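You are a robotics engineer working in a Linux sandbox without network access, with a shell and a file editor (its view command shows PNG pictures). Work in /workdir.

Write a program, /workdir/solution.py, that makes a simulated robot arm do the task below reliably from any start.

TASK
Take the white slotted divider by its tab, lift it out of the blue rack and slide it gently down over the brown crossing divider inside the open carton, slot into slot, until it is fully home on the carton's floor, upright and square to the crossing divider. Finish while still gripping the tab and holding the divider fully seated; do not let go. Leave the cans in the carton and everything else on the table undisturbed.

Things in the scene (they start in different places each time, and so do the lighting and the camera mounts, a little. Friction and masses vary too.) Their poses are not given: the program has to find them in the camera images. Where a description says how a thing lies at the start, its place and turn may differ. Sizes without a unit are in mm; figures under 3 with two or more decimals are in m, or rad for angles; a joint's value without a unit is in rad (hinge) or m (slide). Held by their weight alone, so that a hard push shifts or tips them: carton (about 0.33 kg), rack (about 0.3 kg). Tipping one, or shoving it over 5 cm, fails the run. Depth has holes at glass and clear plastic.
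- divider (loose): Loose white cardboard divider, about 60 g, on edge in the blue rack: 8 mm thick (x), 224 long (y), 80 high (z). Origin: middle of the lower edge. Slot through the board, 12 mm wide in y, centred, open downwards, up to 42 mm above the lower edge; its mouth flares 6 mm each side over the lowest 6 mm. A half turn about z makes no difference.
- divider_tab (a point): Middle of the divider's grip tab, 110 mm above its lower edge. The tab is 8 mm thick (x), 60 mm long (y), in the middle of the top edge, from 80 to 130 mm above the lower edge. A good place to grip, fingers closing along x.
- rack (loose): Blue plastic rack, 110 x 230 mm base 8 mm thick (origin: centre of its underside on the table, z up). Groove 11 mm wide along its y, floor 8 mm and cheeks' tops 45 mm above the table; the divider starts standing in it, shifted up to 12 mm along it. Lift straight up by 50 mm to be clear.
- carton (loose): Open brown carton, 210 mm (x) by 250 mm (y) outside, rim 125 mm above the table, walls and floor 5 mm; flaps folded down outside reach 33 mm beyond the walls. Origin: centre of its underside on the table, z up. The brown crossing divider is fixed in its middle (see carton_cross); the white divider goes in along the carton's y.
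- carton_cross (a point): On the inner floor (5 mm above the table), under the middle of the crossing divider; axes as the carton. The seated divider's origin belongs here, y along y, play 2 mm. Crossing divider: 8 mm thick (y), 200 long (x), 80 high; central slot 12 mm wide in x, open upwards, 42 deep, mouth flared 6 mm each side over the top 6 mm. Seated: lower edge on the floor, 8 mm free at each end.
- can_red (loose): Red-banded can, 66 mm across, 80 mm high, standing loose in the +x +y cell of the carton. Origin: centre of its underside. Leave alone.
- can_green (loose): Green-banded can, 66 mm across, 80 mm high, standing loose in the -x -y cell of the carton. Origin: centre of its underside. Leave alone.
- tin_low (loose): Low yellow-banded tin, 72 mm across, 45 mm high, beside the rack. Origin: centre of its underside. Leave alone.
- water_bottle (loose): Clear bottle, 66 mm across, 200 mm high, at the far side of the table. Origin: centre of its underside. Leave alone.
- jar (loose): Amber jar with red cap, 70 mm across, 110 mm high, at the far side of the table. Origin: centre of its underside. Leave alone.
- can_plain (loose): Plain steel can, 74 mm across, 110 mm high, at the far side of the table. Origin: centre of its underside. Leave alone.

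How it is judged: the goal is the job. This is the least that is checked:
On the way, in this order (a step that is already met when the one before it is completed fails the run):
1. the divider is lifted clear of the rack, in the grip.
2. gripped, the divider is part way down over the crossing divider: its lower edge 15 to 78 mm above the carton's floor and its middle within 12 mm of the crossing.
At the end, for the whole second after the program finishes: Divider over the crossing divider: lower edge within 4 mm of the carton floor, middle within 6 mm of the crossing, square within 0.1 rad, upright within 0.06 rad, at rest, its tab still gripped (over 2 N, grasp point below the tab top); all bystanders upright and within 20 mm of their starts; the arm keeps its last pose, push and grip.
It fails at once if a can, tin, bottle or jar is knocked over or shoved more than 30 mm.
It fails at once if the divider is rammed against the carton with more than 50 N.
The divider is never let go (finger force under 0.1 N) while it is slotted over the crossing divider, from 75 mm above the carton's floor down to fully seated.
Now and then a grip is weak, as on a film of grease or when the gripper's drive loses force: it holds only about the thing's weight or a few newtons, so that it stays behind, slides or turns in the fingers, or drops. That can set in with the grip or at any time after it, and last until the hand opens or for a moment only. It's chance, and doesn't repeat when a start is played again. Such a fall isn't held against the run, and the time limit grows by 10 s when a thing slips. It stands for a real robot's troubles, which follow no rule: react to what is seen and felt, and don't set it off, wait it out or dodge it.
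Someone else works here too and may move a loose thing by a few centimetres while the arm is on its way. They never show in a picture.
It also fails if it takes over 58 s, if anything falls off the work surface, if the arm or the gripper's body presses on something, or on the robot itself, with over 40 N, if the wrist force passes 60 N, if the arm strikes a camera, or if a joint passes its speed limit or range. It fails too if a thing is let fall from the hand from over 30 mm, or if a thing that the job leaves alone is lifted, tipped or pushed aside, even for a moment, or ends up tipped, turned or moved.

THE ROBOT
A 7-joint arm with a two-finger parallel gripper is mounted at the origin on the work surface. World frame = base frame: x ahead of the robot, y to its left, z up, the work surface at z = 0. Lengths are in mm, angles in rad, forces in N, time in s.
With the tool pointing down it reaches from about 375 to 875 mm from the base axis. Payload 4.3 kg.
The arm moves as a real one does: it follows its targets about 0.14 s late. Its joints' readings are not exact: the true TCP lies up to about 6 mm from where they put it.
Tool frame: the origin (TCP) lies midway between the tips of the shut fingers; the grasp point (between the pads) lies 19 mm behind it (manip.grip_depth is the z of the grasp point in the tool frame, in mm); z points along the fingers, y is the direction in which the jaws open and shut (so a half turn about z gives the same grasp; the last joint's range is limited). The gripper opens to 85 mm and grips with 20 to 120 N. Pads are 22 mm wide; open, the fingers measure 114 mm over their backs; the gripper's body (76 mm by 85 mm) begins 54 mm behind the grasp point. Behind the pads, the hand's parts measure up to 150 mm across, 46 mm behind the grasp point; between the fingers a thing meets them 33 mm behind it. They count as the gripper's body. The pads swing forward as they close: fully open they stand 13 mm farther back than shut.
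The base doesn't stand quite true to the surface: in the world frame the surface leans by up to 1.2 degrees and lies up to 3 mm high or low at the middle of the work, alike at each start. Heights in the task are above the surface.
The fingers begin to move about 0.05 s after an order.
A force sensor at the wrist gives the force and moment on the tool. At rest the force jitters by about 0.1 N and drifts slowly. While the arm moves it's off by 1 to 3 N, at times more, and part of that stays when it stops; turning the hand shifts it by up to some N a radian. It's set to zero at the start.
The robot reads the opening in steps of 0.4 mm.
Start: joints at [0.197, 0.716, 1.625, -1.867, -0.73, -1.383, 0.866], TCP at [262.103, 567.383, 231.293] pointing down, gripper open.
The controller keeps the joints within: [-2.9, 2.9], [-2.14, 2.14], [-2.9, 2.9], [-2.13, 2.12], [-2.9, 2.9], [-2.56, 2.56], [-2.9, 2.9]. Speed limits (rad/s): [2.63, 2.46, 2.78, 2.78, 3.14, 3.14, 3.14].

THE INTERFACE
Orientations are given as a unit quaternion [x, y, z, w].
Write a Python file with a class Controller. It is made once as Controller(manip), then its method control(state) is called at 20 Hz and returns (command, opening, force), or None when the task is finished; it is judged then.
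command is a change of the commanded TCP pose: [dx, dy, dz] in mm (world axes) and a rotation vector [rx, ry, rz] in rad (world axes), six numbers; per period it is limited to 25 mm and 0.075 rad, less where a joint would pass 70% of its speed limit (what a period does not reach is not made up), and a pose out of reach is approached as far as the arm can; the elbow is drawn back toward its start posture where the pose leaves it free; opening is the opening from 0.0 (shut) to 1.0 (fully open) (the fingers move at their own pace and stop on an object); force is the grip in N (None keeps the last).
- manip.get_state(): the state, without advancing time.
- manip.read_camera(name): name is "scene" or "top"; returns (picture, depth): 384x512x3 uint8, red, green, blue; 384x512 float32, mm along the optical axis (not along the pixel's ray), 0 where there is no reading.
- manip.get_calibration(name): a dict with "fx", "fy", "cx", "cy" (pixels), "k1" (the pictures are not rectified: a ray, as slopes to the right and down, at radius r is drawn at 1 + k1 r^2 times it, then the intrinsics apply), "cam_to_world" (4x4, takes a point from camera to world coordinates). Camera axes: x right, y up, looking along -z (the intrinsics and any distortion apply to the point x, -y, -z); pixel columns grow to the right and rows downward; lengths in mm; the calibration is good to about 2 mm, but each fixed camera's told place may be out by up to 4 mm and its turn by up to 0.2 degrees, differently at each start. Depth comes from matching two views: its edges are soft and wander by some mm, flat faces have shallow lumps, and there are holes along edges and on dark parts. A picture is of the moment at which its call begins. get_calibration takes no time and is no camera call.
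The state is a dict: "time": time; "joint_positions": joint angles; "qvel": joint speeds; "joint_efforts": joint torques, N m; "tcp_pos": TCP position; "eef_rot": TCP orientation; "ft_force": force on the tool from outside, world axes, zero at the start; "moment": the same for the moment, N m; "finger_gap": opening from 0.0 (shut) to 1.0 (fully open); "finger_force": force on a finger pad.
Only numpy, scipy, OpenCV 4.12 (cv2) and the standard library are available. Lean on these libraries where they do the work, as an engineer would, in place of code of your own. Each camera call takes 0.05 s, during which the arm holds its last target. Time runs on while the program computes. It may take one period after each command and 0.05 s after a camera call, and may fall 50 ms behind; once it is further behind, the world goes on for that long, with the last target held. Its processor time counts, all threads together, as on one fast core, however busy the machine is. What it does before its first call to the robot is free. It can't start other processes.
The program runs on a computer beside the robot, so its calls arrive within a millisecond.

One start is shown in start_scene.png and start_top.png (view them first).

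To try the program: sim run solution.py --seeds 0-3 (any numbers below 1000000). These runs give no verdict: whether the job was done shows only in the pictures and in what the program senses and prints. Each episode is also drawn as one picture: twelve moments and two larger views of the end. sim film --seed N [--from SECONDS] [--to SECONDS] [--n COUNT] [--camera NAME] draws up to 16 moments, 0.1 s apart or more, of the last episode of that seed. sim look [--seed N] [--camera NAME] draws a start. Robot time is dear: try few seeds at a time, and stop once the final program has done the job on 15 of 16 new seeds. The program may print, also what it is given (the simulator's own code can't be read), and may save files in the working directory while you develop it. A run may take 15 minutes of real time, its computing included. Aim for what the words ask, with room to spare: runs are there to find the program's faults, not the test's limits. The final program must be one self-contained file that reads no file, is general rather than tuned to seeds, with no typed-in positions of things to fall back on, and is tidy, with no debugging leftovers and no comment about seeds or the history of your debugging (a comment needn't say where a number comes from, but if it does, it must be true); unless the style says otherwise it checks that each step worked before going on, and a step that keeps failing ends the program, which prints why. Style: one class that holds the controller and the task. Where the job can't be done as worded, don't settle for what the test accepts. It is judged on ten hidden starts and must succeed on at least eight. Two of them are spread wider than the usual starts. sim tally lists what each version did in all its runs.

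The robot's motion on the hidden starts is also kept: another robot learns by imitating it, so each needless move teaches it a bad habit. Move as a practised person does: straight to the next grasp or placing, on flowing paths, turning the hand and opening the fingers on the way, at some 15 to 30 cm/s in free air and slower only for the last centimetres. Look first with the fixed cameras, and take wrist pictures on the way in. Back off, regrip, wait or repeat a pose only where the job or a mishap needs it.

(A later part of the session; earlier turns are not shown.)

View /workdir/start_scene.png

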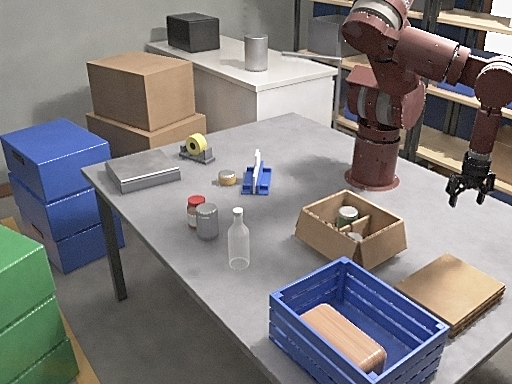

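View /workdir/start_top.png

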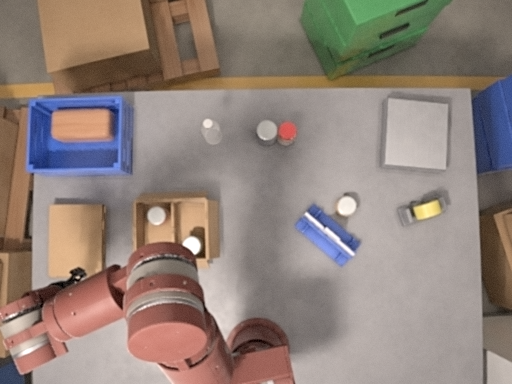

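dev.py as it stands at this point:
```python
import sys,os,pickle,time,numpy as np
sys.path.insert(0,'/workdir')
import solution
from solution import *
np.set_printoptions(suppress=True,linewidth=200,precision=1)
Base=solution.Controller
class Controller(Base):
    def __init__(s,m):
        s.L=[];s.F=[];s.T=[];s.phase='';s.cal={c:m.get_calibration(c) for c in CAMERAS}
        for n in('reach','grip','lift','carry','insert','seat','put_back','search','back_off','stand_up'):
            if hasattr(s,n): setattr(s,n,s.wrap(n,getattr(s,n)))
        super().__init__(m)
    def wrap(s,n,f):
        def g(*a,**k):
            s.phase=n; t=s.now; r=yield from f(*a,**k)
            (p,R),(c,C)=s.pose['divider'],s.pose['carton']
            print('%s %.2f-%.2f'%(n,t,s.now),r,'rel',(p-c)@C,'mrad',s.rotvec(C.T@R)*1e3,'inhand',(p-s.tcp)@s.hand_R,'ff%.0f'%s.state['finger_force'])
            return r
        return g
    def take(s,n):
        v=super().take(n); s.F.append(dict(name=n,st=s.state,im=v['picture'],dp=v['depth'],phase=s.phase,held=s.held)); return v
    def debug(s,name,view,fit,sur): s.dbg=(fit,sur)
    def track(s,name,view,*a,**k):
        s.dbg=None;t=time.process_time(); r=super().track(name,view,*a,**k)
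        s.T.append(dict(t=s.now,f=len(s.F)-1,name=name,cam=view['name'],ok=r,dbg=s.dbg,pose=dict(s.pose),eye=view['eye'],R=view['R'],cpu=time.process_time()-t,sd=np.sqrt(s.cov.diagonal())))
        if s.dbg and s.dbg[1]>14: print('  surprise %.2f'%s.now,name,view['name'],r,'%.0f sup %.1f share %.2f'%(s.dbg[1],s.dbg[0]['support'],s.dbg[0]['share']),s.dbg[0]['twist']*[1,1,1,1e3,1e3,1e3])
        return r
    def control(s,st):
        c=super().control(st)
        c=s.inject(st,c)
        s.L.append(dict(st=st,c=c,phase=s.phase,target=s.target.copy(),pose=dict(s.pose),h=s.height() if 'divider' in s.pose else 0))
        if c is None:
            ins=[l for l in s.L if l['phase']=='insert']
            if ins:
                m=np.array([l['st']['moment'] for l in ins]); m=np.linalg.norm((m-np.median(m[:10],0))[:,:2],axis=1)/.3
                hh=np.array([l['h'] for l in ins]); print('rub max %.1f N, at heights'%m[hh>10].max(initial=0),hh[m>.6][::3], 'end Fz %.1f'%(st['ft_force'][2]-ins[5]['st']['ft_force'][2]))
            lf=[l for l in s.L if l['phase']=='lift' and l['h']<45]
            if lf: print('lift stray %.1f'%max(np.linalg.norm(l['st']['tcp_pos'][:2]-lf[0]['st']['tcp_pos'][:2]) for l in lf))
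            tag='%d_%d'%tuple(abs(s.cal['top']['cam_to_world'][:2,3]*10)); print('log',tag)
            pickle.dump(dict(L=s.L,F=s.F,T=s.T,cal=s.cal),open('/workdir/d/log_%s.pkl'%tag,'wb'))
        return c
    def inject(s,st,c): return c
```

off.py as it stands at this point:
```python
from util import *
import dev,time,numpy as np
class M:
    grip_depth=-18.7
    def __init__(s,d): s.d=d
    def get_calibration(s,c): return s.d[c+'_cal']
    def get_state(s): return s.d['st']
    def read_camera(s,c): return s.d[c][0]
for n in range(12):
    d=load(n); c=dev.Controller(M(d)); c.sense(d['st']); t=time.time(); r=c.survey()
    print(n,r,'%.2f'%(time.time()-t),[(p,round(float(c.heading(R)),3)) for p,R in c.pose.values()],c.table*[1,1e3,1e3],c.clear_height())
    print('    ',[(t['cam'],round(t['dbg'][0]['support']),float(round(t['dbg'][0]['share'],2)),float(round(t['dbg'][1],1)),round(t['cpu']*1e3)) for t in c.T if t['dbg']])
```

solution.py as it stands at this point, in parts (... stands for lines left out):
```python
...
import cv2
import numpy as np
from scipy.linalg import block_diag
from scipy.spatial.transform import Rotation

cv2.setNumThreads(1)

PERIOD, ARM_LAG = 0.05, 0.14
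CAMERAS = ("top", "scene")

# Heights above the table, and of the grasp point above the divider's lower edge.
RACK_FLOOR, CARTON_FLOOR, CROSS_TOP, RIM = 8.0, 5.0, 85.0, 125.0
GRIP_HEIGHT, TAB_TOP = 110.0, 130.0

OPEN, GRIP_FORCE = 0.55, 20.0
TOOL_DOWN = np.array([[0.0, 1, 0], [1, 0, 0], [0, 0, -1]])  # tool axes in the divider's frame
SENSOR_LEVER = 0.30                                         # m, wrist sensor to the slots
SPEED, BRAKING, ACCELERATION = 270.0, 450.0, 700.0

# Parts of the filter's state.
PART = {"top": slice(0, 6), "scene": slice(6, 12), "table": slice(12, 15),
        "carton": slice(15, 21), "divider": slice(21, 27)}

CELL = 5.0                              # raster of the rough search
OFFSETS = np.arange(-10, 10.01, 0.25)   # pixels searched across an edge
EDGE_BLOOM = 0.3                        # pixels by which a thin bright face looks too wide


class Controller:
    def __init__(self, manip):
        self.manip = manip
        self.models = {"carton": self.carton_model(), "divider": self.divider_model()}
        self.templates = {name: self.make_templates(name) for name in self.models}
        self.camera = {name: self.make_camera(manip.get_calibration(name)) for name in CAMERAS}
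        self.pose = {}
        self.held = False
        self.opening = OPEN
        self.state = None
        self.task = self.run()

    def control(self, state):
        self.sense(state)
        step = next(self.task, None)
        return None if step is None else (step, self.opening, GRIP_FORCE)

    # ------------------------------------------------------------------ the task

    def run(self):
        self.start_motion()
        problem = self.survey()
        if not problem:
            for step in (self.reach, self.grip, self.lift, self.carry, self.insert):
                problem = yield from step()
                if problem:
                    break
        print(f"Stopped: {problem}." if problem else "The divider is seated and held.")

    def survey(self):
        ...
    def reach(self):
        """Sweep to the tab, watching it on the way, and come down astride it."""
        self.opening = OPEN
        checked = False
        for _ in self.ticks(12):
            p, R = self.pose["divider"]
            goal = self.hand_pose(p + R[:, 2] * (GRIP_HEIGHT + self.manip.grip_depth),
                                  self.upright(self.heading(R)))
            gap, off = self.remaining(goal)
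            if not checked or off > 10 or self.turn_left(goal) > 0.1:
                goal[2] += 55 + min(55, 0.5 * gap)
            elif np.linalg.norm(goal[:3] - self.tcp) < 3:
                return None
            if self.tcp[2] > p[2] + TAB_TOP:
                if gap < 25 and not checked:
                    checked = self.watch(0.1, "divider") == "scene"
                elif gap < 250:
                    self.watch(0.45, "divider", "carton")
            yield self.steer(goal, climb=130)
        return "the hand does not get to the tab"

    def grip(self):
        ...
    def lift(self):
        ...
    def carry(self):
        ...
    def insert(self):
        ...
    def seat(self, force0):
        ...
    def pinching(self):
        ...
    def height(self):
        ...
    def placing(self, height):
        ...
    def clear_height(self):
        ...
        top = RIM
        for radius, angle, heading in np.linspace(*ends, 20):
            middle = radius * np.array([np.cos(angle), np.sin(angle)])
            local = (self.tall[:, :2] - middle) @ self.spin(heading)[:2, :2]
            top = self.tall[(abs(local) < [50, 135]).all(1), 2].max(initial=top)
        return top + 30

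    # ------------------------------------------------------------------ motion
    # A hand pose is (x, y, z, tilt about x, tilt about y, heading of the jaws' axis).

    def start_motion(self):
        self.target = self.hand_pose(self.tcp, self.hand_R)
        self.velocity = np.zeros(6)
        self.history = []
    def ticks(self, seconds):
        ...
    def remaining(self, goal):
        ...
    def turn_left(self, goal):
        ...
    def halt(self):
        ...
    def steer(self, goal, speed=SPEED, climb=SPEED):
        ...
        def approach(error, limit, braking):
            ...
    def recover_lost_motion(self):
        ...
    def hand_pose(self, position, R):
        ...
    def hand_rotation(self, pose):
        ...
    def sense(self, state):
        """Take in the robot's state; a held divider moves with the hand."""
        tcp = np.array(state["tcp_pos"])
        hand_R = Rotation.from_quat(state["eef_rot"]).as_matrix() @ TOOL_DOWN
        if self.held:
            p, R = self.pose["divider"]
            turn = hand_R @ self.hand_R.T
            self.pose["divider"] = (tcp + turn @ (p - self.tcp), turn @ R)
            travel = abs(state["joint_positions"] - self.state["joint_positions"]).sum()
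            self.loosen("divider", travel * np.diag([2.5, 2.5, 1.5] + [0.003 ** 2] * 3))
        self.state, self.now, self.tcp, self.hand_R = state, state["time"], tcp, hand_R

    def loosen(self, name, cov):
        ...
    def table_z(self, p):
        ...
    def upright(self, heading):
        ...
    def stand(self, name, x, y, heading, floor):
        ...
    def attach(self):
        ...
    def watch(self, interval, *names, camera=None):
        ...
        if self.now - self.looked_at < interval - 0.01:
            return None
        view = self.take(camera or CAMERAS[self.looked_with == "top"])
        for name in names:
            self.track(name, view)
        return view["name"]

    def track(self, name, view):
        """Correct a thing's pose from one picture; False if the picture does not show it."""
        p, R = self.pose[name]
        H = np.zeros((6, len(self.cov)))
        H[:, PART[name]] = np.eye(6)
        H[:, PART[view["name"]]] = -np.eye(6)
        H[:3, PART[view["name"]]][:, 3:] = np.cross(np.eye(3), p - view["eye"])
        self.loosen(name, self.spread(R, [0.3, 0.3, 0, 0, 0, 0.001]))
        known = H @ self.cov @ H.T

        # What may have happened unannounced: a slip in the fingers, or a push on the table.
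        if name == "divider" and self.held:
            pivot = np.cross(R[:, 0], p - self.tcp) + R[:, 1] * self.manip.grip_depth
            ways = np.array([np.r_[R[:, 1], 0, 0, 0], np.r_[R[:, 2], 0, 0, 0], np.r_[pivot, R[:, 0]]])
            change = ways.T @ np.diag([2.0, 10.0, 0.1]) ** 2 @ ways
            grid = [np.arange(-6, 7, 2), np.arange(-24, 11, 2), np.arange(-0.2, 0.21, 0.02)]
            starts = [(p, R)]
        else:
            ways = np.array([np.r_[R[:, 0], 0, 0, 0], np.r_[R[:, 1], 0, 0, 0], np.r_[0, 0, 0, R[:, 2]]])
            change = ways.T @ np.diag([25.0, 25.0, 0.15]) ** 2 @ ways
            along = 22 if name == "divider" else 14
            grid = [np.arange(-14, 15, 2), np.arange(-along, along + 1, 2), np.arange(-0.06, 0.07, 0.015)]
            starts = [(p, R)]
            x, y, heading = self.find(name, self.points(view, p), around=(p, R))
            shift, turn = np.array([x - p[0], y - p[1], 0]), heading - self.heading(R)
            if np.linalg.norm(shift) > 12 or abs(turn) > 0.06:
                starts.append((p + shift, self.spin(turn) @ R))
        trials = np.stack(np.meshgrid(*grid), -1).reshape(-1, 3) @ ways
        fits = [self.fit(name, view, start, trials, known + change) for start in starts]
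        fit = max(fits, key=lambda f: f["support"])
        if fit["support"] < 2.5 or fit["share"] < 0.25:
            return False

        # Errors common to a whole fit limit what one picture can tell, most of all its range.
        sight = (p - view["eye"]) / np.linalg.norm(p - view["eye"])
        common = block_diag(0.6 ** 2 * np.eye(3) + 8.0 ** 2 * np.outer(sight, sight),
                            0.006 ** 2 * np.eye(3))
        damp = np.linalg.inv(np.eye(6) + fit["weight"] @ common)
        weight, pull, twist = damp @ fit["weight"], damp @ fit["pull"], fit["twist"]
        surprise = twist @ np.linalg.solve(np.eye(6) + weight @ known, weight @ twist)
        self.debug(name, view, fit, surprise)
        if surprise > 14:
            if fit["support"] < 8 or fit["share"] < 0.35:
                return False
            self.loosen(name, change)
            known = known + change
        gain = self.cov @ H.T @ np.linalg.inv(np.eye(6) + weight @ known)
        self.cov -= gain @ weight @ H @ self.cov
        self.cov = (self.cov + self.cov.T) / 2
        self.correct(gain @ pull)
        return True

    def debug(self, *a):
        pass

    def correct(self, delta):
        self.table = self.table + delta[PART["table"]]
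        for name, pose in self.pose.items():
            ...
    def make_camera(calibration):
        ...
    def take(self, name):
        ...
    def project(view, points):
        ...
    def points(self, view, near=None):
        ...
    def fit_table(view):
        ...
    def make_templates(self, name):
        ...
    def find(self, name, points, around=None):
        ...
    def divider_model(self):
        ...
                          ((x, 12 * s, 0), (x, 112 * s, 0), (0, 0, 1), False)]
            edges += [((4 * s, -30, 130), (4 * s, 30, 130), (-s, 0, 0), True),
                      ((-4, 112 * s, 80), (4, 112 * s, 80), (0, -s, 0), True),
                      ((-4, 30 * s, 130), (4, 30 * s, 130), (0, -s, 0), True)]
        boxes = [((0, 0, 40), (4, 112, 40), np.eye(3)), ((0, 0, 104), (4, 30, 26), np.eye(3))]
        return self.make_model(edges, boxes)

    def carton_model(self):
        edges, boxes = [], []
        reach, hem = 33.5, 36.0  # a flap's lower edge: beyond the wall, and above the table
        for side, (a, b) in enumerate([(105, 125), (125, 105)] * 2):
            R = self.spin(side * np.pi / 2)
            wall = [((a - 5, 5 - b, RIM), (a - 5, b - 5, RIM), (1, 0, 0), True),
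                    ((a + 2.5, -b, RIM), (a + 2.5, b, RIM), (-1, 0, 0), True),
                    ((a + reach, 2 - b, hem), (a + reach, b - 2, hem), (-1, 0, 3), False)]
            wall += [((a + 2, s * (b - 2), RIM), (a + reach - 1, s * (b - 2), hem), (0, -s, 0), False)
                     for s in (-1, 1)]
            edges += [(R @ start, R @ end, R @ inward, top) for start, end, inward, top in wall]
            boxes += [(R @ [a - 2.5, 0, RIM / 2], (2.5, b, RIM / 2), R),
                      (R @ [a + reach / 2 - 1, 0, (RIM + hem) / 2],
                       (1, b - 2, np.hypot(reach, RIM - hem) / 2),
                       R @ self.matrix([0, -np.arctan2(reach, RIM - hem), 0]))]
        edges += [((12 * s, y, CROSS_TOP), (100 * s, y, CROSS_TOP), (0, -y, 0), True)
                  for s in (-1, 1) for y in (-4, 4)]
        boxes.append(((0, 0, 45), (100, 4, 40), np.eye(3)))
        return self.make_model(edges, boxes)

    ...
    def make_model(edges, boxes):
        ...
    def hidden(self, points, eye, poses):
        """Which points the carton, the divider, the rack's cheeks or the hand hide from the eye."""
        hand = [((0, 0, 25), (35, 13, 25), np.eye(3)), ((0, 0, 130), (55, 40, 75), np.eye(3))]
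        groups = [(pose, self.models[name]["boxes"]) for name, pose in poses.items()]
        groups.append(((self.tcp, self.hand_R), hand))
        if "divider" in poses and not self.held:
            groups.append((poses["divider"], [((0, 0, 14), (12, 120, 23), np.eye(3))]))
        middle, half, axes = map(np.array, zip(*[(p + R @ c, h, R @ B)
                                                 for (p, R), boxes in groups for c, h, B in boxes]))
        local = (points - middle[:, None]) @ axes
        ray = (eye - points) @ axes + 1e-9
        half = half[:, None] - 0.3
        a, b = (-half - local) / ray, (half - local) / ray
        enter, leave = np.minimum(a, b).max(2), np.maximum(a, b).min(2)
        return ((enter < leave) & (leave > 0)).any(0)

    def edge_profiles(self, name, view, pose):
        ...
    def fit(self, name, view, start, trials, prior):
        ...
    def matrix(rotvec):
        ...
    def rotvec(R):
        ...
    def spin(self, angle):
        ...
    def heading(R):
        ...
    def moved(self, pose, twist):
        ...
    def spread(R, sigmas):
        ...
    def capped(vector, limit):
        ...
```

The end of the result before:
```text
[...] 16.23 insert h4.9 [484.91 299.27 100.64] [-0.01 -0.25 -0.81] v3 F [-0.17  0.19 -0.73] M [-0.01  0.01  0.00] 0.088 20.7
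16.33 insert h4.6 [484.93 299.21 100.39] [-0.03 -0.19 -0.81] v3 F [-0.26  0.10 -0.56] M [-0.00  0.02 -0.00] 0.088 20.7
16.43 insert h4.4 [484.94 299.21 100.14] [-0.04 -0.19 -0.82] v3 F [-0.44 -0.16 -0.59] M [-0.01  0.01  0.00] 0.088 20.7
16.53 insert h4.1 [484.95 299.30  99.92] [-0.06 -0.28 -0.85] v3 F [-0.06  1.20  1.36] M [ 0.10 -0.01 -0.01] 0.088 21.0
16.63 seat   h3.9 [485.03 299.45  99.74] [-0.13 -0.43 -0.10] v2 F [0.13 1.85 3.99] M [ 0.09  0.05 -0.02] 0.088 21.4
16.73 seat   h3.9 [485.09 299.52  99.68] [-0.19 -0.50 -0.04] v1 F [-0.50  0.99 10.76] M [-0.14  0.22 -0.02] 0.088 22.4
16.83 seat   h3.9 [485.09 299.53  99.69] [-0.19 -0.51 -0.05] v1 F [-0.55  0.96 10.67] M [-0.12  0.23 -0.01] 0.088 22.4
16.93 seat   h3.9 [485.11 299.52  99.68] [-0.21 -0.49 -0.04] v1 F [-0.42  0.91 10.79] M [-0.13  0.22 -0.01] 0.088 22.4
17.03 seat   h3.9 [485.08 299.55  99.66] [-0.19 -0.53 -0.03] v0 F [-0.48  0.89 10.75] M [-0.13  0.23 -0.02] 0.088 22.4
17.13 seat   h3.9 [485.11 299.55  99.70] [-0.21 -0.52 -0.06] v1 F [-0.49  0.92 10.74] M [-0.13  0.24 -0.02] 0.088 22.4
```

```bash
cd /workdir; python3 - <<'E'
s=open('solution.py').read()
def sub(a,b,new):
    global s
    i=s.index(a); j=s.index(b,i); s=s[:i]+new+s[j:]
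def rep(a,b):
    global s
    assert s.count(a)==1,a; s=s.replace(a,b)
rep("OPEN, GRIP_FORCE = 0.55, 20.0","ATTEMPTS = 4\nOPEN, GRIP_FORCE = 0.55, 30.0")
rep('''RACK_FLOOR, CARTON_FLOOR, CROSS_TOP, RIM = 8.0, 5.0, 85.0, 125.0
''','''FLOOR = {"rack": 8.0, "carton": 5.0}
CHEEK_TOP, CROSS_TOP, RIM = 45.0, 85.0, 125.0
''')
rep('''"divider": slice(21, 27)}''','''"rack": slice(21, 27), "divider": slice(27, 33)}''')
sub('''        self.models = {"carton"''','''        self.camera =''','''        self.models = {"carton": self.carton_model(), "rack": self.rack_model(),
                       "divider": self.divider_model()}
        self.templates = {name: self.make_templates(name) for name in FLOOR}
''')
rep('''        self.held = False
        self.opening = OPEN
        self.state = None
''','''        self.doubted = set()    # things last seen, but only once, a little out of place
        self.stands_in = "rack"
        self.held = False
        self.opening = OPEN
''')
sub("    def run(self):","    # ------------------------------------------------------------------ motion",'''    # The steps yield commands, and return None or what went wrong.

    def run(self):
        self.start_motion()
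        fatal = self.survey()
        for attempt in range(1, ATTEMPTS + 1):
            if fatal:
                break
            problem = yield from self.attempt()
            if not problem:
                print("The divider is seated and held.")
                return
            print(f"Attempt {attempt}: {problem}.")
            fatal = problem if attempt == ATTEMPTS else (yield from self.recover())
        print(f"Stopped: {fatal}.")

    def attempt(self):
        if not self.held:
            problem = ((yield from self.reach()) or (yield from self.grip())
                       or (yield from self.lift()))
            if problem:
                return problem
            if self.stands_in == "carton":
                return (yield from self.insert())
        return (yield from self.carry("carton")) or (yield from self.insert())

    def recover(self):
        """Get ready for another attempt: with a good grip, or with the divider standing free."""
        if self.held and self.pinching():
            at_rack = self.over("rack") and self.height() < CHEEK_TOP + 25
            if not at_rack:
                yield from self.withdraw()
                if self.pinching() and self.grip_is_sound():
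                    self.loosen("divider", self.spread(self.hand_R, [3, 3, 3, 0.02, 0, 0]))
                    return None
                problem = yield from self.carry("rack")
            if self.pinching():
                problem = (yield from self.put_back()) if at_rack or not problem else problem
                if problem and self.pinching():
                    return problem
        return (yield from self.search())

    def survey(self):
        """Find the table, the carton, the divider and anything tall, with both cameras."""
        views = [self.take(name) for name in CAMERAS]
        # Depth tells the table's slopes better than its height, which is known to be near zero.
        self.table = np.mean([self.fit_table(view) for view in views], axis=0) * [0.3, 1, 1]
        camera = [2.5] * 3 + [0.002] * 3
        self.cov = np.diag(np.square(camera * 2 + [2.0, 0.0025, 0.0025] + [0.0] * 18))
        points = np.vstack([self.points(view) for view in views])
        x, y, height = points[:, :3].T
        off_robot = (np.hypot(x - self.tcp[0], y - self.tcp[1]) > 150) & (np.hypot(x, y) > 300)
        self.tall = points[(height > RIM + 35) & (height < 230) & off_robot]
        for name, place, floor in (("carton", "carton", 0.0), ("divider", "rack", FLOOR["rack"])):
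            self.stand(name, *self.find(place, points), floor)
            if not sum(self.track(name, view) for view in views):
                return f"the {name} is not to be seen"
        return None

    def reach(self):
        """Sweep to the tab, watching it on the way, and come down astride it."""
        checked = False
        for _ in self.ticks(12):
            p, R = self.pose["divider"]
            goal = self.hand_pose(p + R[:, 2] * (GRIP_HEIGHT + self.manip.grip_depth),
                                  self.upright(self.heading(R)))
            gap, off = self.remaining(goal)
            above = self.tcp[2] > p[2] + TAB_TOP
            astray = off > 10 or self.turn_left(goal) > 0.1
            if astray or (above and not checked):
                goal[2] += 55 + min(55, 0.5 * gap)
            elif np.linalg.norm(goal[:3] - self.tcp) < 3:
                return None
            if above and gap < 25 and not checked:
                checked = self.watch(0.1, "divider") == "scene"
            elif above and gap < 250:
                self.watch(0.4, "divider", "carton")
            yield self.steer(goal, speed=0 if astray and not above else SPEED, climb=130)
        return "the hand does not get to the tab"

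    def grip(self):
        """Close gently on the tab."""
        goal = self.target.copy()
        for _ in self.ticks(1.2):
            self.opening = max(0.0, self.opening - (0.08 if self.opening > 0.3 else 0.03))
            if self.opening == 0 and self.pinching() and self.squeezing():
                self.attach()
                return None
            yield self.steer(goal)
        return "the grip is weak" if self.pinching() else "the fingers missed the tab"

    def lift(self):
        """Draw the divider straight up: clear of the rack, or part way if it is in the carton."""
        goal = self.target + [0, 0, 150, 0, 0, 0]
        enough = CHEEK_TOP + 15 if self.stands_in == "rack" else FLOOR["carton"] + 20
        start = self.grasp_point()
        for _ in self.ticks(4):
            if not self.pinching():
                return "the divider slipped out"
            if not self.squeezing() or np.linalg.norm(self.grasp_point() - start) > 9:
                return "the divider slips in the fingers"
            if self.height() > enough:
                return None
            if self.height() > 16:
                self.watch(0.25, "divider", camera="scene")
            # A joint that sticks as it turns back would drag the rack along: steer against that.
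            stray = np.r_[self.tcp[:2] - goal[:2], 0, 0, 0, 0]
            climb = np.interp(self.height(), [12, 35, 50], [35, 90, 200 if enough > 50 else 90])
            yield self.steer(goal - 0.6 * stray, climb=climb)
        return "the divider does not come up"

    def carry(self, place):
        """Bring the divider over the carton or the rack and line it up there by sight."""
        seen = set()
        clear = self.clear_height(place)
        for _ in self.ticks(12):
            if not self.pinching():
                return "the divider slipped out"
            gap, off = self.remaining(self.placing(place, RIM))
            goal = self.placing(place, np.interp(gap, [0, 80], [RIM + 14, clear]))
            if seen >= set(CAMERAS) and not self.doubted and off < 3 and self.turn_left(goal) < 0.02:
                return None
            if gap < 25:
                seen.add(self.watch(0.14, place, "divider"))
            else:
                self.watch(0.35, place, "divider")
            risen = np.clip((self.height() - 55) / (clear - 85), 0, 1)
            yield self.steer(goal, speed=SPEED * risen ** 2, climb=220)
        return f"the divider cannot be lined up over the {place}"

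    def insert(self):
        """Slide the divider down, giving way sideways to any contact, and seat it."""
        free = [self.wrench()]
        give = np.zeros(2)
        aim = self.placing("carton", 0)
        blocked = 0
        for _ in self.ticks(14):
            height = self.height()
            left = height - FLOOR["carton"]
            if not self.pinching():
                return "the divider slipped out"
            if height > CROSS_TOP + 6:
                if not self.grip_is_sound():
                    return "the grip has gone bad"
                self.watch(0.2, "carton", "divider")
                aim = self.placing("carton", 0)
            elif left > 14:
                self.watch(0.3, "divider", camera="scene")

            _, _, push, mx, my, _ = self.wrench() - np.median(free, axis=0)
            side = np.array([-my, mx]) / SENSOR_LEVER
            rub = np.linalg.norm(side)
            if len(free) < 8 or (rub < 0.3 and abs(push) < 1):
                free = free[-19:] + [self.wrench()]
            if (push > 3 and left < 5) or left < -6:
                return (yield from self.seat())
            blocked = blocked + 1 if push > 3 else 0
            if blocked > (0 if height > RIM - 15 else 25):
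                return f"the divider is blocked {left:.0f} mm above the floor"
            if rub > 0.5:
                give += side / rub * min(8.0, 5 * (rub - 0.5)) * PERIOD

            goal = self.placing("carton", FLOOR["carton"] - 12)
            goal[:2] = aim[:2] + give
            # Arm and floor are stiff: only a touch at a few mm/s stays light.
            rate = np.interp(left, [2, 5, 10, 25, 90, 120], [2.8, 5, 13, 45, 45, 75])
            back = self.halt() if blocked else 0
            yield back + self.steer(goal, climb=0 if blocked else rate / max(1.0, rub / 0.5))
        return "the divider does not go down"

    def seat(self):
        """Stop on the floor, and check by sight and feel that the divider is home and held."""
        yield self.halt()
        goal = self.target.copy()
        for _ in self.ticks(0.35):
            self.watch(0.1, "carton", "divider")
            yield self.steer(goal)
        if not (self.pinching() and self.grip_is_sound()):
            return "the grip has gone bad"
        (p, R), (carton, carton_R) = self.pose["divider"], self.pose["carton"]
        miss = (p - carton) @ carton_R - [0, 0, FLOOR["carton"]]
        if abs(miss).max() > 7 or np.linalg.norm(self.rotvec(R @ carton_R.T)) > 0.05:
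            return "the divider is not home"
        return None

    def withdraw(self):
        """Raise the held divider straight up, above the carton's rim."""
        goal = self.target + [0, 0, max(0.0, RIM + 25 - self.height()), 0, 0, 0]
        for _ in self.ticks(4):
            if not self.pinching() or self.tcp[2] > goal[2] - 10:
                return
            stray = np.r_[self.tcp[:2] - goal[:2], 0, 0, 0, 0]
            yield self.steer(goal - 0.6 * stray, climb=np.interp(self.height(), [10, 60], [35, 120]))

    def put_back(self):
        """Lower the divider into the rack's groove, feeling for it if need be, to grip it anew."""
        in_groove = self.height() < CHEEK_TOP
        aim = self.target[:2].copy() if in_groove else self.placing("rack", 0)[:2]
        across = self.pose["rack"][1][:2, 0]
        for aside in (0, 2.5, -2.5, 5, -5):
            free = self.wrench()
            for _ in self.ticks(8):
                height = self.height()
                if not self.pinching() or height < FLOOR["rack"] + 8:
                    return None
                if height < CHEEK_TOP + 8 and self.wrench()[2] - free[2] > 3:
                    break
                goal = self.placing("rack", FLOOR["rack"] + 4)
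                goal[:2] = aim + aside * across
                rate = np.interp(height - CHEEK_TOP, [-15, -4, 3, 10, 50], [40, 3, 3, 14, 110])
                yield self.steer(goal, climb=40 if in_groove else rate)
            yield self.halt()
            if self.height() < CHEEK_TOP - 12:
                return None
            goal = self.target + [0, 0, 5, 0, 0, 0]
            for _ in self.ticks(0.7):
                yield self.steer(goal)
        return "the divider does not go back into the rack"

    def search(self):
        """Open the hand and look whether the divider stands in the rack or in the carton."""
        places = sorted((place for place in FLOOR if place in self.pose),
                        key=lambda place: np.linalg.norm(self.pose[place][0][:2] - self.tcp[:2]))
        self.held, self.opening = False, OPEN
        yield self.halt()
        goal = self.target + np.r_[self.velocity[:3] * 0.15, 0, 0, 0]
        if self.state["finger_gap"] < 0.04:
            goal[2] = max(goal[2], self.table_z(goal) + TAB_TOP + 25)
        for _ in self.ticks(0.6):
            yield self.steer(goal)
        views = [self.take(name) for name in CAMERAS]
        points = np.vstack([self.points(view) for view in views])
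        for place in dict.fromkeys(places + ["rack"]):
            self.stands_in = place
            self.stand("divider", *self.find(place, points), FLOOR[place])
            if sum(self.track("divider", view, clearly=True) for view in views):
                return None
        return "the divider has fallen over and is out of the gripper's reach"

    def pinching(self):
        return 0.04 < self.state["finger_gap"] < 0.15

    def squeezing(self):
        return self.state["finger_force"] > 5

    def wrench(self):
        return np.r_[self.state["ft_force"], self.state["moment"]]

    def grasp_point(self):
        """Where the pads are on the divider: along it, and above its lower edge."""
        p, R = self.pose["divider"]
        return ((self.tcp - self.hand_R[:, 2] * self.manip.grip_depth - p) @ R)[1:]

    def grip_is_sound(self):
        along, up = self.grasp_point()
        askew = np.linalg.norm(self.rotvec(self.pose["divider"][1] @ self.hand_R.T))
        return self.squeezing() and abs(along) < 22 and up < TAB_TOP - 5 and askew < 0.3

    def over(self, place):
        return np.linalg.norm(self.pose["divider"][0][:2] - self.pose[place][0][:2]) < 30

    def height(self):
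        """Height of the divider's lower edge above the table."""
        p = self.pose["divider"][0]
        return p[2] - self.table_z(p)

    def placing(self, place, height):
        """Hand pose that holds the divider square over the carton or the rack at this height."""
        (p, R), (middle, place_R) = self.pose["divider"], self.pose[place]
        goal_R = self.upright(self.heading(place_R))
        turn = goal_R @ R.T
        return self.hand_pose(middle + goal_R[:, 2] * height + turn @ (self.tcp - p),
                              turn @ self.hand_R)

    def clear_height(self, place):
        """Carrying height that clears the rim and whatever tall thing is near the way."""
        ends = [self.pose[name] for name in ("divider", place)]
        ends = [(np.hypot(*p[:2]), np.arctan2(p[1], p[0]), self.heading(R)) for p, R in ends]
        top = RIM
        for radius, angle, heading in np.linspace(*ends, 20):
            middle = radius * np.array([np.cos(angle), np.sin(angle)])
            local = (self.tall[:, :2] - middle) @ self.spin(heading)[:2, :2]
            near = self.tall[(abs(local) < [50, 135]).all(1), 2]
            if len(near) > 15:
                top = max(top, near.max())
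        return top + 30

''')
rep('''        p, R = self.pose["divider"]
        across = self.hand_R[:, 0]
''','''        p, R = self.pose["divider"]
        if self.stands_in == "rack":
            self.stand("rack", *p[:2], self.heading(R), 0.0)
        across = self.hand_R[:, 0]
''')
sub("    def track(self","        # Errors common",'''    def track(self, name, view, clearly=False):
        """Correct a thing's pose from one picture; False if the picture does not show it."""
        p, R = self.pose[name]
        H = np.zeros((6, len(self.cov)))
        H[:, PART[name]] = np.eye(6)
        H[:, PART[view["name"]]] = -np.eye(6)
        H[:3, PART[view["name"]]][:, 3:] = np.cross(np.eye(3), p - view["eye"])
        self.loosen(name, self.spread(R, [0.3, 0.3, 0, 0, 0, 0.001]))
        known = H @ self.cov @ H.T

        # Fit it as expected, and again allowing for a change; the latter must be clearly better.
        change, trials, starts = self.possible_changes(name, view)
        fit = self.fit(name, view, (p, R), trials, known)
        other = max((self.fit(name, view, start, trials, known + change) for start in starts),
                    key=lambda f: f["support"])
        changed = other["support"] > max(8, 1.2 * fit["support"] + 3) and other["share"] > 0.35
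        if changed:
            fit = other
        support, share = (8, 0.5) if clearly else (2.5, 0.3)
        if fit["support"] < support or fit["share"] < share:
            self.debug(name, view, fit, -1)
            return False

''')
sub("        if surprise > 14:","        gain =",'''        if surprise > 14:
            if not changed and fit["support"] < 8:
                return False
            if not changed and name not in self.doubted:
                self.doubted.add(name)
                return False
            self.loosen(name, change)
            known = known + change
        if fit["support"] >= 8:
            self.doubted.discard(name)
''')
rep('''    def debug(self''','''    def possible_changes(self, name, view):
        """A slip in the fingers or a push on the table: its covariance, trial twists and starts."""
        p, R = self.pose[name]
        across, along, up = np.c_[R.T, np.zeros((3, 3))]
        starts = [(p, R)]
        if name == "divider" and self.held:
            pivot = np.cross(R[:, 0], p - self.tcp) + R[:, 1] * self.manip.grip_depth
            ways, sigmas = [across, along, up, np.r_[pivot, R[:, 0]]], [0.3, 2.0, 10.0, 0.1]
            grid = [(-3, 0, 3), range(-6, 7, 2), range(-28, 11, 2), np.arange(-0.24, 0.25, 0.02)]
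        else:
            ways, sigmas = [across, along, np.r_[0, 0, 0, R[:, 2]]], [25.0, 25.0, 0.15]
            slide = 14 if name == "carton" else 22
            grid = [range(-14, 15, 2), range(-slide, slide + 1, 2), np.arange(-0.06, 0.07, 0.015)]
            place = self.stands_in if name == "divider" else name
            x, y, heading = self.find(place, self.points(view, p), around=(p, R))
            shift, turn = np.array([x - p[0], y - p[1], 0]), heading - self.heading(R)
            if np.linalg.norm(shift) > 12 or abs(turn) > 0.06:
                starts.append((p + shift, self.spin(turn) @ R))
        ways = np.array(ways)
        trials = np.stack(np.meshgrid(*grid), -1).reshape(-1, len(ways)) @ ways
        return ways.T @ np.diag(np.square(sigmas)) @ ways, trials, starts

    def debug(self''')
rep('''    def carton_model(self):''','''    def rack_model(self):
        corners = np.array([(55, 115), (-55, 115), (-55, -115), (55, -115)])
        edges = [((*a, z), (*b, z), (*(-a - b), 1), False)
                 for a, b in zip(corners, np.roll(corners, 1, axis=0)) for z in (0, 8)]
        boxes = [((0, 0, 4), (55, 115, 4), np.eye(3)), ((0, 0, 26), (12, 118, 20), np.eye(3))]
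        return self.make_model(edges, boxes)

    def carton_model(self):''')
sub('''        hand = [((0, 0, 25)''','''        middle, half, axes''','''        hand = [((0, 0, 20), (14, 11, 20), np.eye(3)), ((0, 0, 60), (45, 15, 20), np.eye(3)),
                ((0, 0, 150), (42, 38, 75), np.eye(3))]
        groups = [(pose, self.models[name]["boxes"]) for name, pose in poses.items()]
        groups.append(((self.tcp, self.hand_R), hand))
        if "divider" in poses and not self.held:
            groups.append((poses["divider"], [((0, 0, 14), (12, 120, 23), np.eye(3))]))
''')
open('solution.py','w').write(s)
s=open('dev.py').read()
rep("'back_off'","'withdraw'")
rep("s.now),r,","s.now),r or '',")
rep("hh[m>.6][::3]","hh[m>.6][::3][:12]")
rep("""            print('%s %.2f""","""            if n!='insert' or r: print('%s %.2f""")
open('dev.py','w').write(s)
E
export OMP_NUM_THREADS=1 OPENBLAS_NUM_THREADS=1; sed -i "s/c.clear_height()/c.clear_height('carton')/" off.py; python3 off.py | cut -c1-170; sim run dev.py --seeds 0-3
```

```text
0 None 0.27 [(array([481.6, 297.2,   4.2]), -0.335), (array([ 480.1, -148.3,    7.9]), 0.043)] [ 0.9 -5.7  9.8] 155.0
     [('top', 54, 0.53, 0.4, 31), ('scene', 69, 0.66, 2.2, 31), ('top', 17, 0.9, 0.3, 21), ('scene', 21, 0.77, 0.2, 21)]
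1 None 0.26 [(array([ 560. , -216.5,   -4.6]), 0.316), (array([583.9, 300.2,   8.5]), -0.28)] [-2.4 -3.4 10.1] 155.0
     [('top', 61, 0.47, 0.3, 35), ('scene', 70, 0.76, 1.5, 30), ('top', 17, 0.82, 0.1, 20), ('scene', 22, 0.8, 1.3, 24)]
2 None 0.25 [(array([ 387.8, -302.7,   -0.6]), 0.059), (array([474.2, 169.9,   9.1]), -0.2)] [-0.  -4.7  4.4] 155.0
     [('top', 56, 0.43, 0.1, 34), ('scene', 53, 0.55, 0.9, 31), ('top', 17, 0.91, 0.1, 20), ('scene', 23, 0.81, 0.1, 20)]
3 None 0.25 [(array([ 528.1, -225.7,   -1.8]), -0.147), (array([598.2, 196.8,   7.7]), -0.594)] [-0.9 -5.1  4.3] 155.0
     [('top', 64, 0.49, 0.2, 33), ('scene', 70, 0.76, 1.9, 30), ('top', 17, 0.9, 0.1, 19), ('scene', 23, 0.9, 2.0, 21)]
4 None 0.25 [(array([500.6, 142.3,   1.9]), -0.293), (array([ 571.3, -289.2,    6.5]), -0.323)] [ 0.7 -6.1  6.9] 155.0
     [('top', 58, 0.47, 0.2, 33), ('scene', 71, 0.67, 1.5, 31), ('top', 12, 0.63, 0.7, 20), ('scene', 20, 0.84, 0.3, 20)]
5 None 0.24 [(array([477.3, 207.1,   0.5]), -0.282), (array([ 508.4, -195.8,    5.3]), -0.31)] [-1.3 -2.8  7.8] 155.0
     [('top', 56, 0.56, 0.3, 30), ('scene', 81, 0.75, 3.4, 32), ('top', 17, 0.92, 0.1, 21), ('scene', 20, 0.83, 0.4, 21)]
6 None 0.24 [(array([565.5, 169.4,  -0.1]), -0.082), (array([ 492.6, -310.7,    5.8]), -0.153)] [-0.9 -2.7  4.8] 155.0
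     [('top', 55, 0.42, 0.2, 34), ('scene', 75, 0.68, 1.5, 32), ('top', 15, 0.76, 0.6, 20), ('scene', 21, 0.84, 0.3, 20)]
7 None 0.24 [(array([452.8, 260. ,   1.3]), 0.2), (array([ 581.5, -112.9,    7. ]), -0.193)] [-0.3 -3.3  5.3] 155.0
     [('top', 41, 0.43, 0.3, 30), ('scene', 74, 0.73, 0.8, 31), ('top', 16, 0.83, 0.2, 20), ('scene', 21, 0.84, 0.1, 24)]
8 None 0.25 [(array([ 440.3, -282.3,   -1.6]), 0.197), (array([521.2, 285.5,  10.6]), 0.225)] [ 0.2 -4.5  8.1] 155.0
     [('top', 62, 0.47, 0.1, 34), ('scene', 69, 0.71, 2.2, 40), ('top', 16, 0.83, 0.2, 19), ('scene', 23, 0.77, 0.7, 20)]
9 None 0.24 [(array([ 509. , -131.4,   -0.9]), -0.19), (array([599.1, 240.9,   9.1]), 0.453)] [-0.2 -4.5  6.7] 155.0
     [('top', 67, 0.51, 0.4, 32), ('scene', 54, 0.56, 0.7, 33), ('top', 17, 0.92, 0.2, 18), ('scene', 25, 0.84, 0.7, 23)]
10 None 0.26 [(array([527.9, 184.1,  -0.1]), -0.245), (array([ 565.5, -264.3,    4.2]), -0.054)] [-1.7 -2.6  8.2] 155.0
     [('top', 55, 0.43, 0.2, 34), ('scene', 74, 0.69, 1.0, 32), ('top', 16, 0.84, 0.5, 19), ('scene', 22, 0.85, 0.6, 21)]
11 None 0.25 [(array([515.4, 168.5,   1. ]), -0.328), (array([ 398.4, -156.4,    8. ]), -0.36)] [-0.3 -8.3  6.2] 155.0
     [('top', 64, 0.5, 0.4, 32), ('scene', 87, 0.81, 0.9, 29), ('top', 17, 0.88, 0.1, 19), ('scene', 19, 0.85, 0.2, 22)]
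seed 0: ran (17.22 s, 0.28 s of it while the program computed)
  peaks (forces smoothed over 0.04 s; joint_speed as a share of its limit): {'wrist_N': 7.54, 'joint_speed': 0.34}
  printed:
    reach 0.11-5.28  rel [ 146.6 -420.9    8.2] mrad [  0.7  -5.1 382.1] inhand [ -1.5   0.4 -93.6] ff0
    grip 5.28-5.83  rel [ 147.8 -420.4    8.2] mrad [  0.2  -2.6 381.8] inhand [  0.    0.1 -92.5] ff30
    lift 5.83-7.03  rel [ 139.4 -422.3   60.9] mrad [ -0.5   3.5 382.1] inhand [ -2.6   0.4 -92.4] ff29
    carry 7.03-10.18  rel [  1.3  -1.6 141.5] mrad [-1.3  0.5  0.9] inhand [ -0.4  -5.3 -92.9] ff29
    seat 15.47-15.93  rel [-0.6  1.4  4.6] mrad [0.6 0.1 0.1] inhand [ -2.1  -5.5 -92.3] ff30
    The divider is seated and held.
    rub max 0.1 N, at heights [] end Fz 4.7
    lift stray 6.8
    log 4477_249
seed 1: ran (16.25 s, 0.3 s of it while the program computed)
  peaks (forces smoothed over 0.04 s; joint_speed as a share of its limit): {'wrist_N': 20.35, 'joint_speed': 0.31}
  printed:
    reach 0.10-3.80  rel [183.8 484.6   7.5] mrad [  -0.7    0.8 -595.4] inhand [ -0.1  -0.  -93.7] ff0
    grip 3.80-4.35  rel [183.9 484.5   7.5] mrad [  -1.    -0.3 -595.8] inhand [ -0.   -0.4 -91.3] ff29
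    lift 4.35-5.50  rel [182.2 486.2  60.8] mrad [  -3.    2. -594.] inhand [ -0.8   0.  -91.3] ff29
    carry 5.50-9.00  rel [  2.1   2.1 141.1] mrad [-0.3  0.2  1.1] inhand [  2.3   0.1 -93.5] ff29
    seat 14.50-14.95  rel [-0.  -0.4  4.2] mrad [0.1 0.6 1.5] inhand [  2.1   2.  -93.2] ff31
    The divider is seated and held.
    rub max 2.8 N, at heights [38.8 31.7 29.4] end Fz 12.3
    lift stray 2.5
    log 4328_153
seed 2: ran (17.15 s, 0.3 s of it while the program computed)
  peaks (forces smoothed over 0.04 s; joint_speed as a share of its limit): {'wrist_N': 7.89, 'joint_speed': 0.44}
  printed:
    reach 0.11-5.55  rel [ 142.3 -377.9    8.1] mrad [ -0.    4.8 -27.4] inhand [ -2.3   0.  -93.5] ff0
    grip 5.55-6.10  rel [ 144.6 -378.     8.1] mrad [ -0.1  -2.8 -27.5] inhand [  0.   -0.3 -92.5] ff29
    lift 6.10-7.40  rel [ 138.6 -377.6   74.9] mrad [  1.    5.8 -28. ] inhand [ -0.8  -0.1 -92.7] ff29
    carry 7.40-10.25  rel [  2.   -1.5 141.8] mrad [ 1.   0.4 -1.3] inhand [  0.5  -5.2 -92.3] ff29
    seat 15.40-15.85  rel [0.6 0.8 5.2] mrad [ 1.  -1.1  0.3] inhand [ -2.   -6.8 -93.6] ff30
    The divider is seated and held.
    rub max 5.7 N, at heights [40.6 36.9 36.7 34. ] end Fz 4.4
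    lift stray 6.8
    log 4424_25
seed 3: ran (15.96 s, 0.31 s of it while the program computed)
  peaks (forces smoothed over 0.04 s; joint_speed as a share of its limit): {'wrist_N': 18.66, 'joint_speed': 0.45}
  printed:
    reach 0.10-3.96  rel [113.7 466.8   7.6] mrad [  -0.2    1.3 -259.8] inhand [ -1.3  -1.4 -93.8] ff0
    grip 3.96-4.51  rel [115.2 466.4   7.6] mrad [  -0.6   -2.2 -260.1] inhand [ -0.   -1.3 -92.9] ff30
    lift 4.51-5.81  rel [110.9 465.4  73.4] mrad [  -2.3    4.5 -261.5] inhand [ -0.3  -1.5 -93.2] ff29
    carry 5.81-9.16  rel [  1.5   2.6 139.4] mrad [ 0.9  1.6 -1.1] inhand [ -0.2   1.6 -96.3] ff34
    seat 14.21-14.66  rel [-0.2  0.9  4.7] mrad [ 0.  -0.   0.3] inhand [ -0.7   2.  -97.6] ff36
    The divider is seated and held.
    rub max 0.1 N, at heights [] end Fz 15.2
    lift stray 7.0
    log 4557_143
seed 0 drawn, picture: /workdir/pics/film_26_0.png
seed 1 drawn, picture: /workdir/pics/film_26_1.png
seed 2 drawn, picture: /workdir/pics/film_26_2.png
seed 3 drawn, picture: /workdir/pics/film_26_3.png
4 run
```

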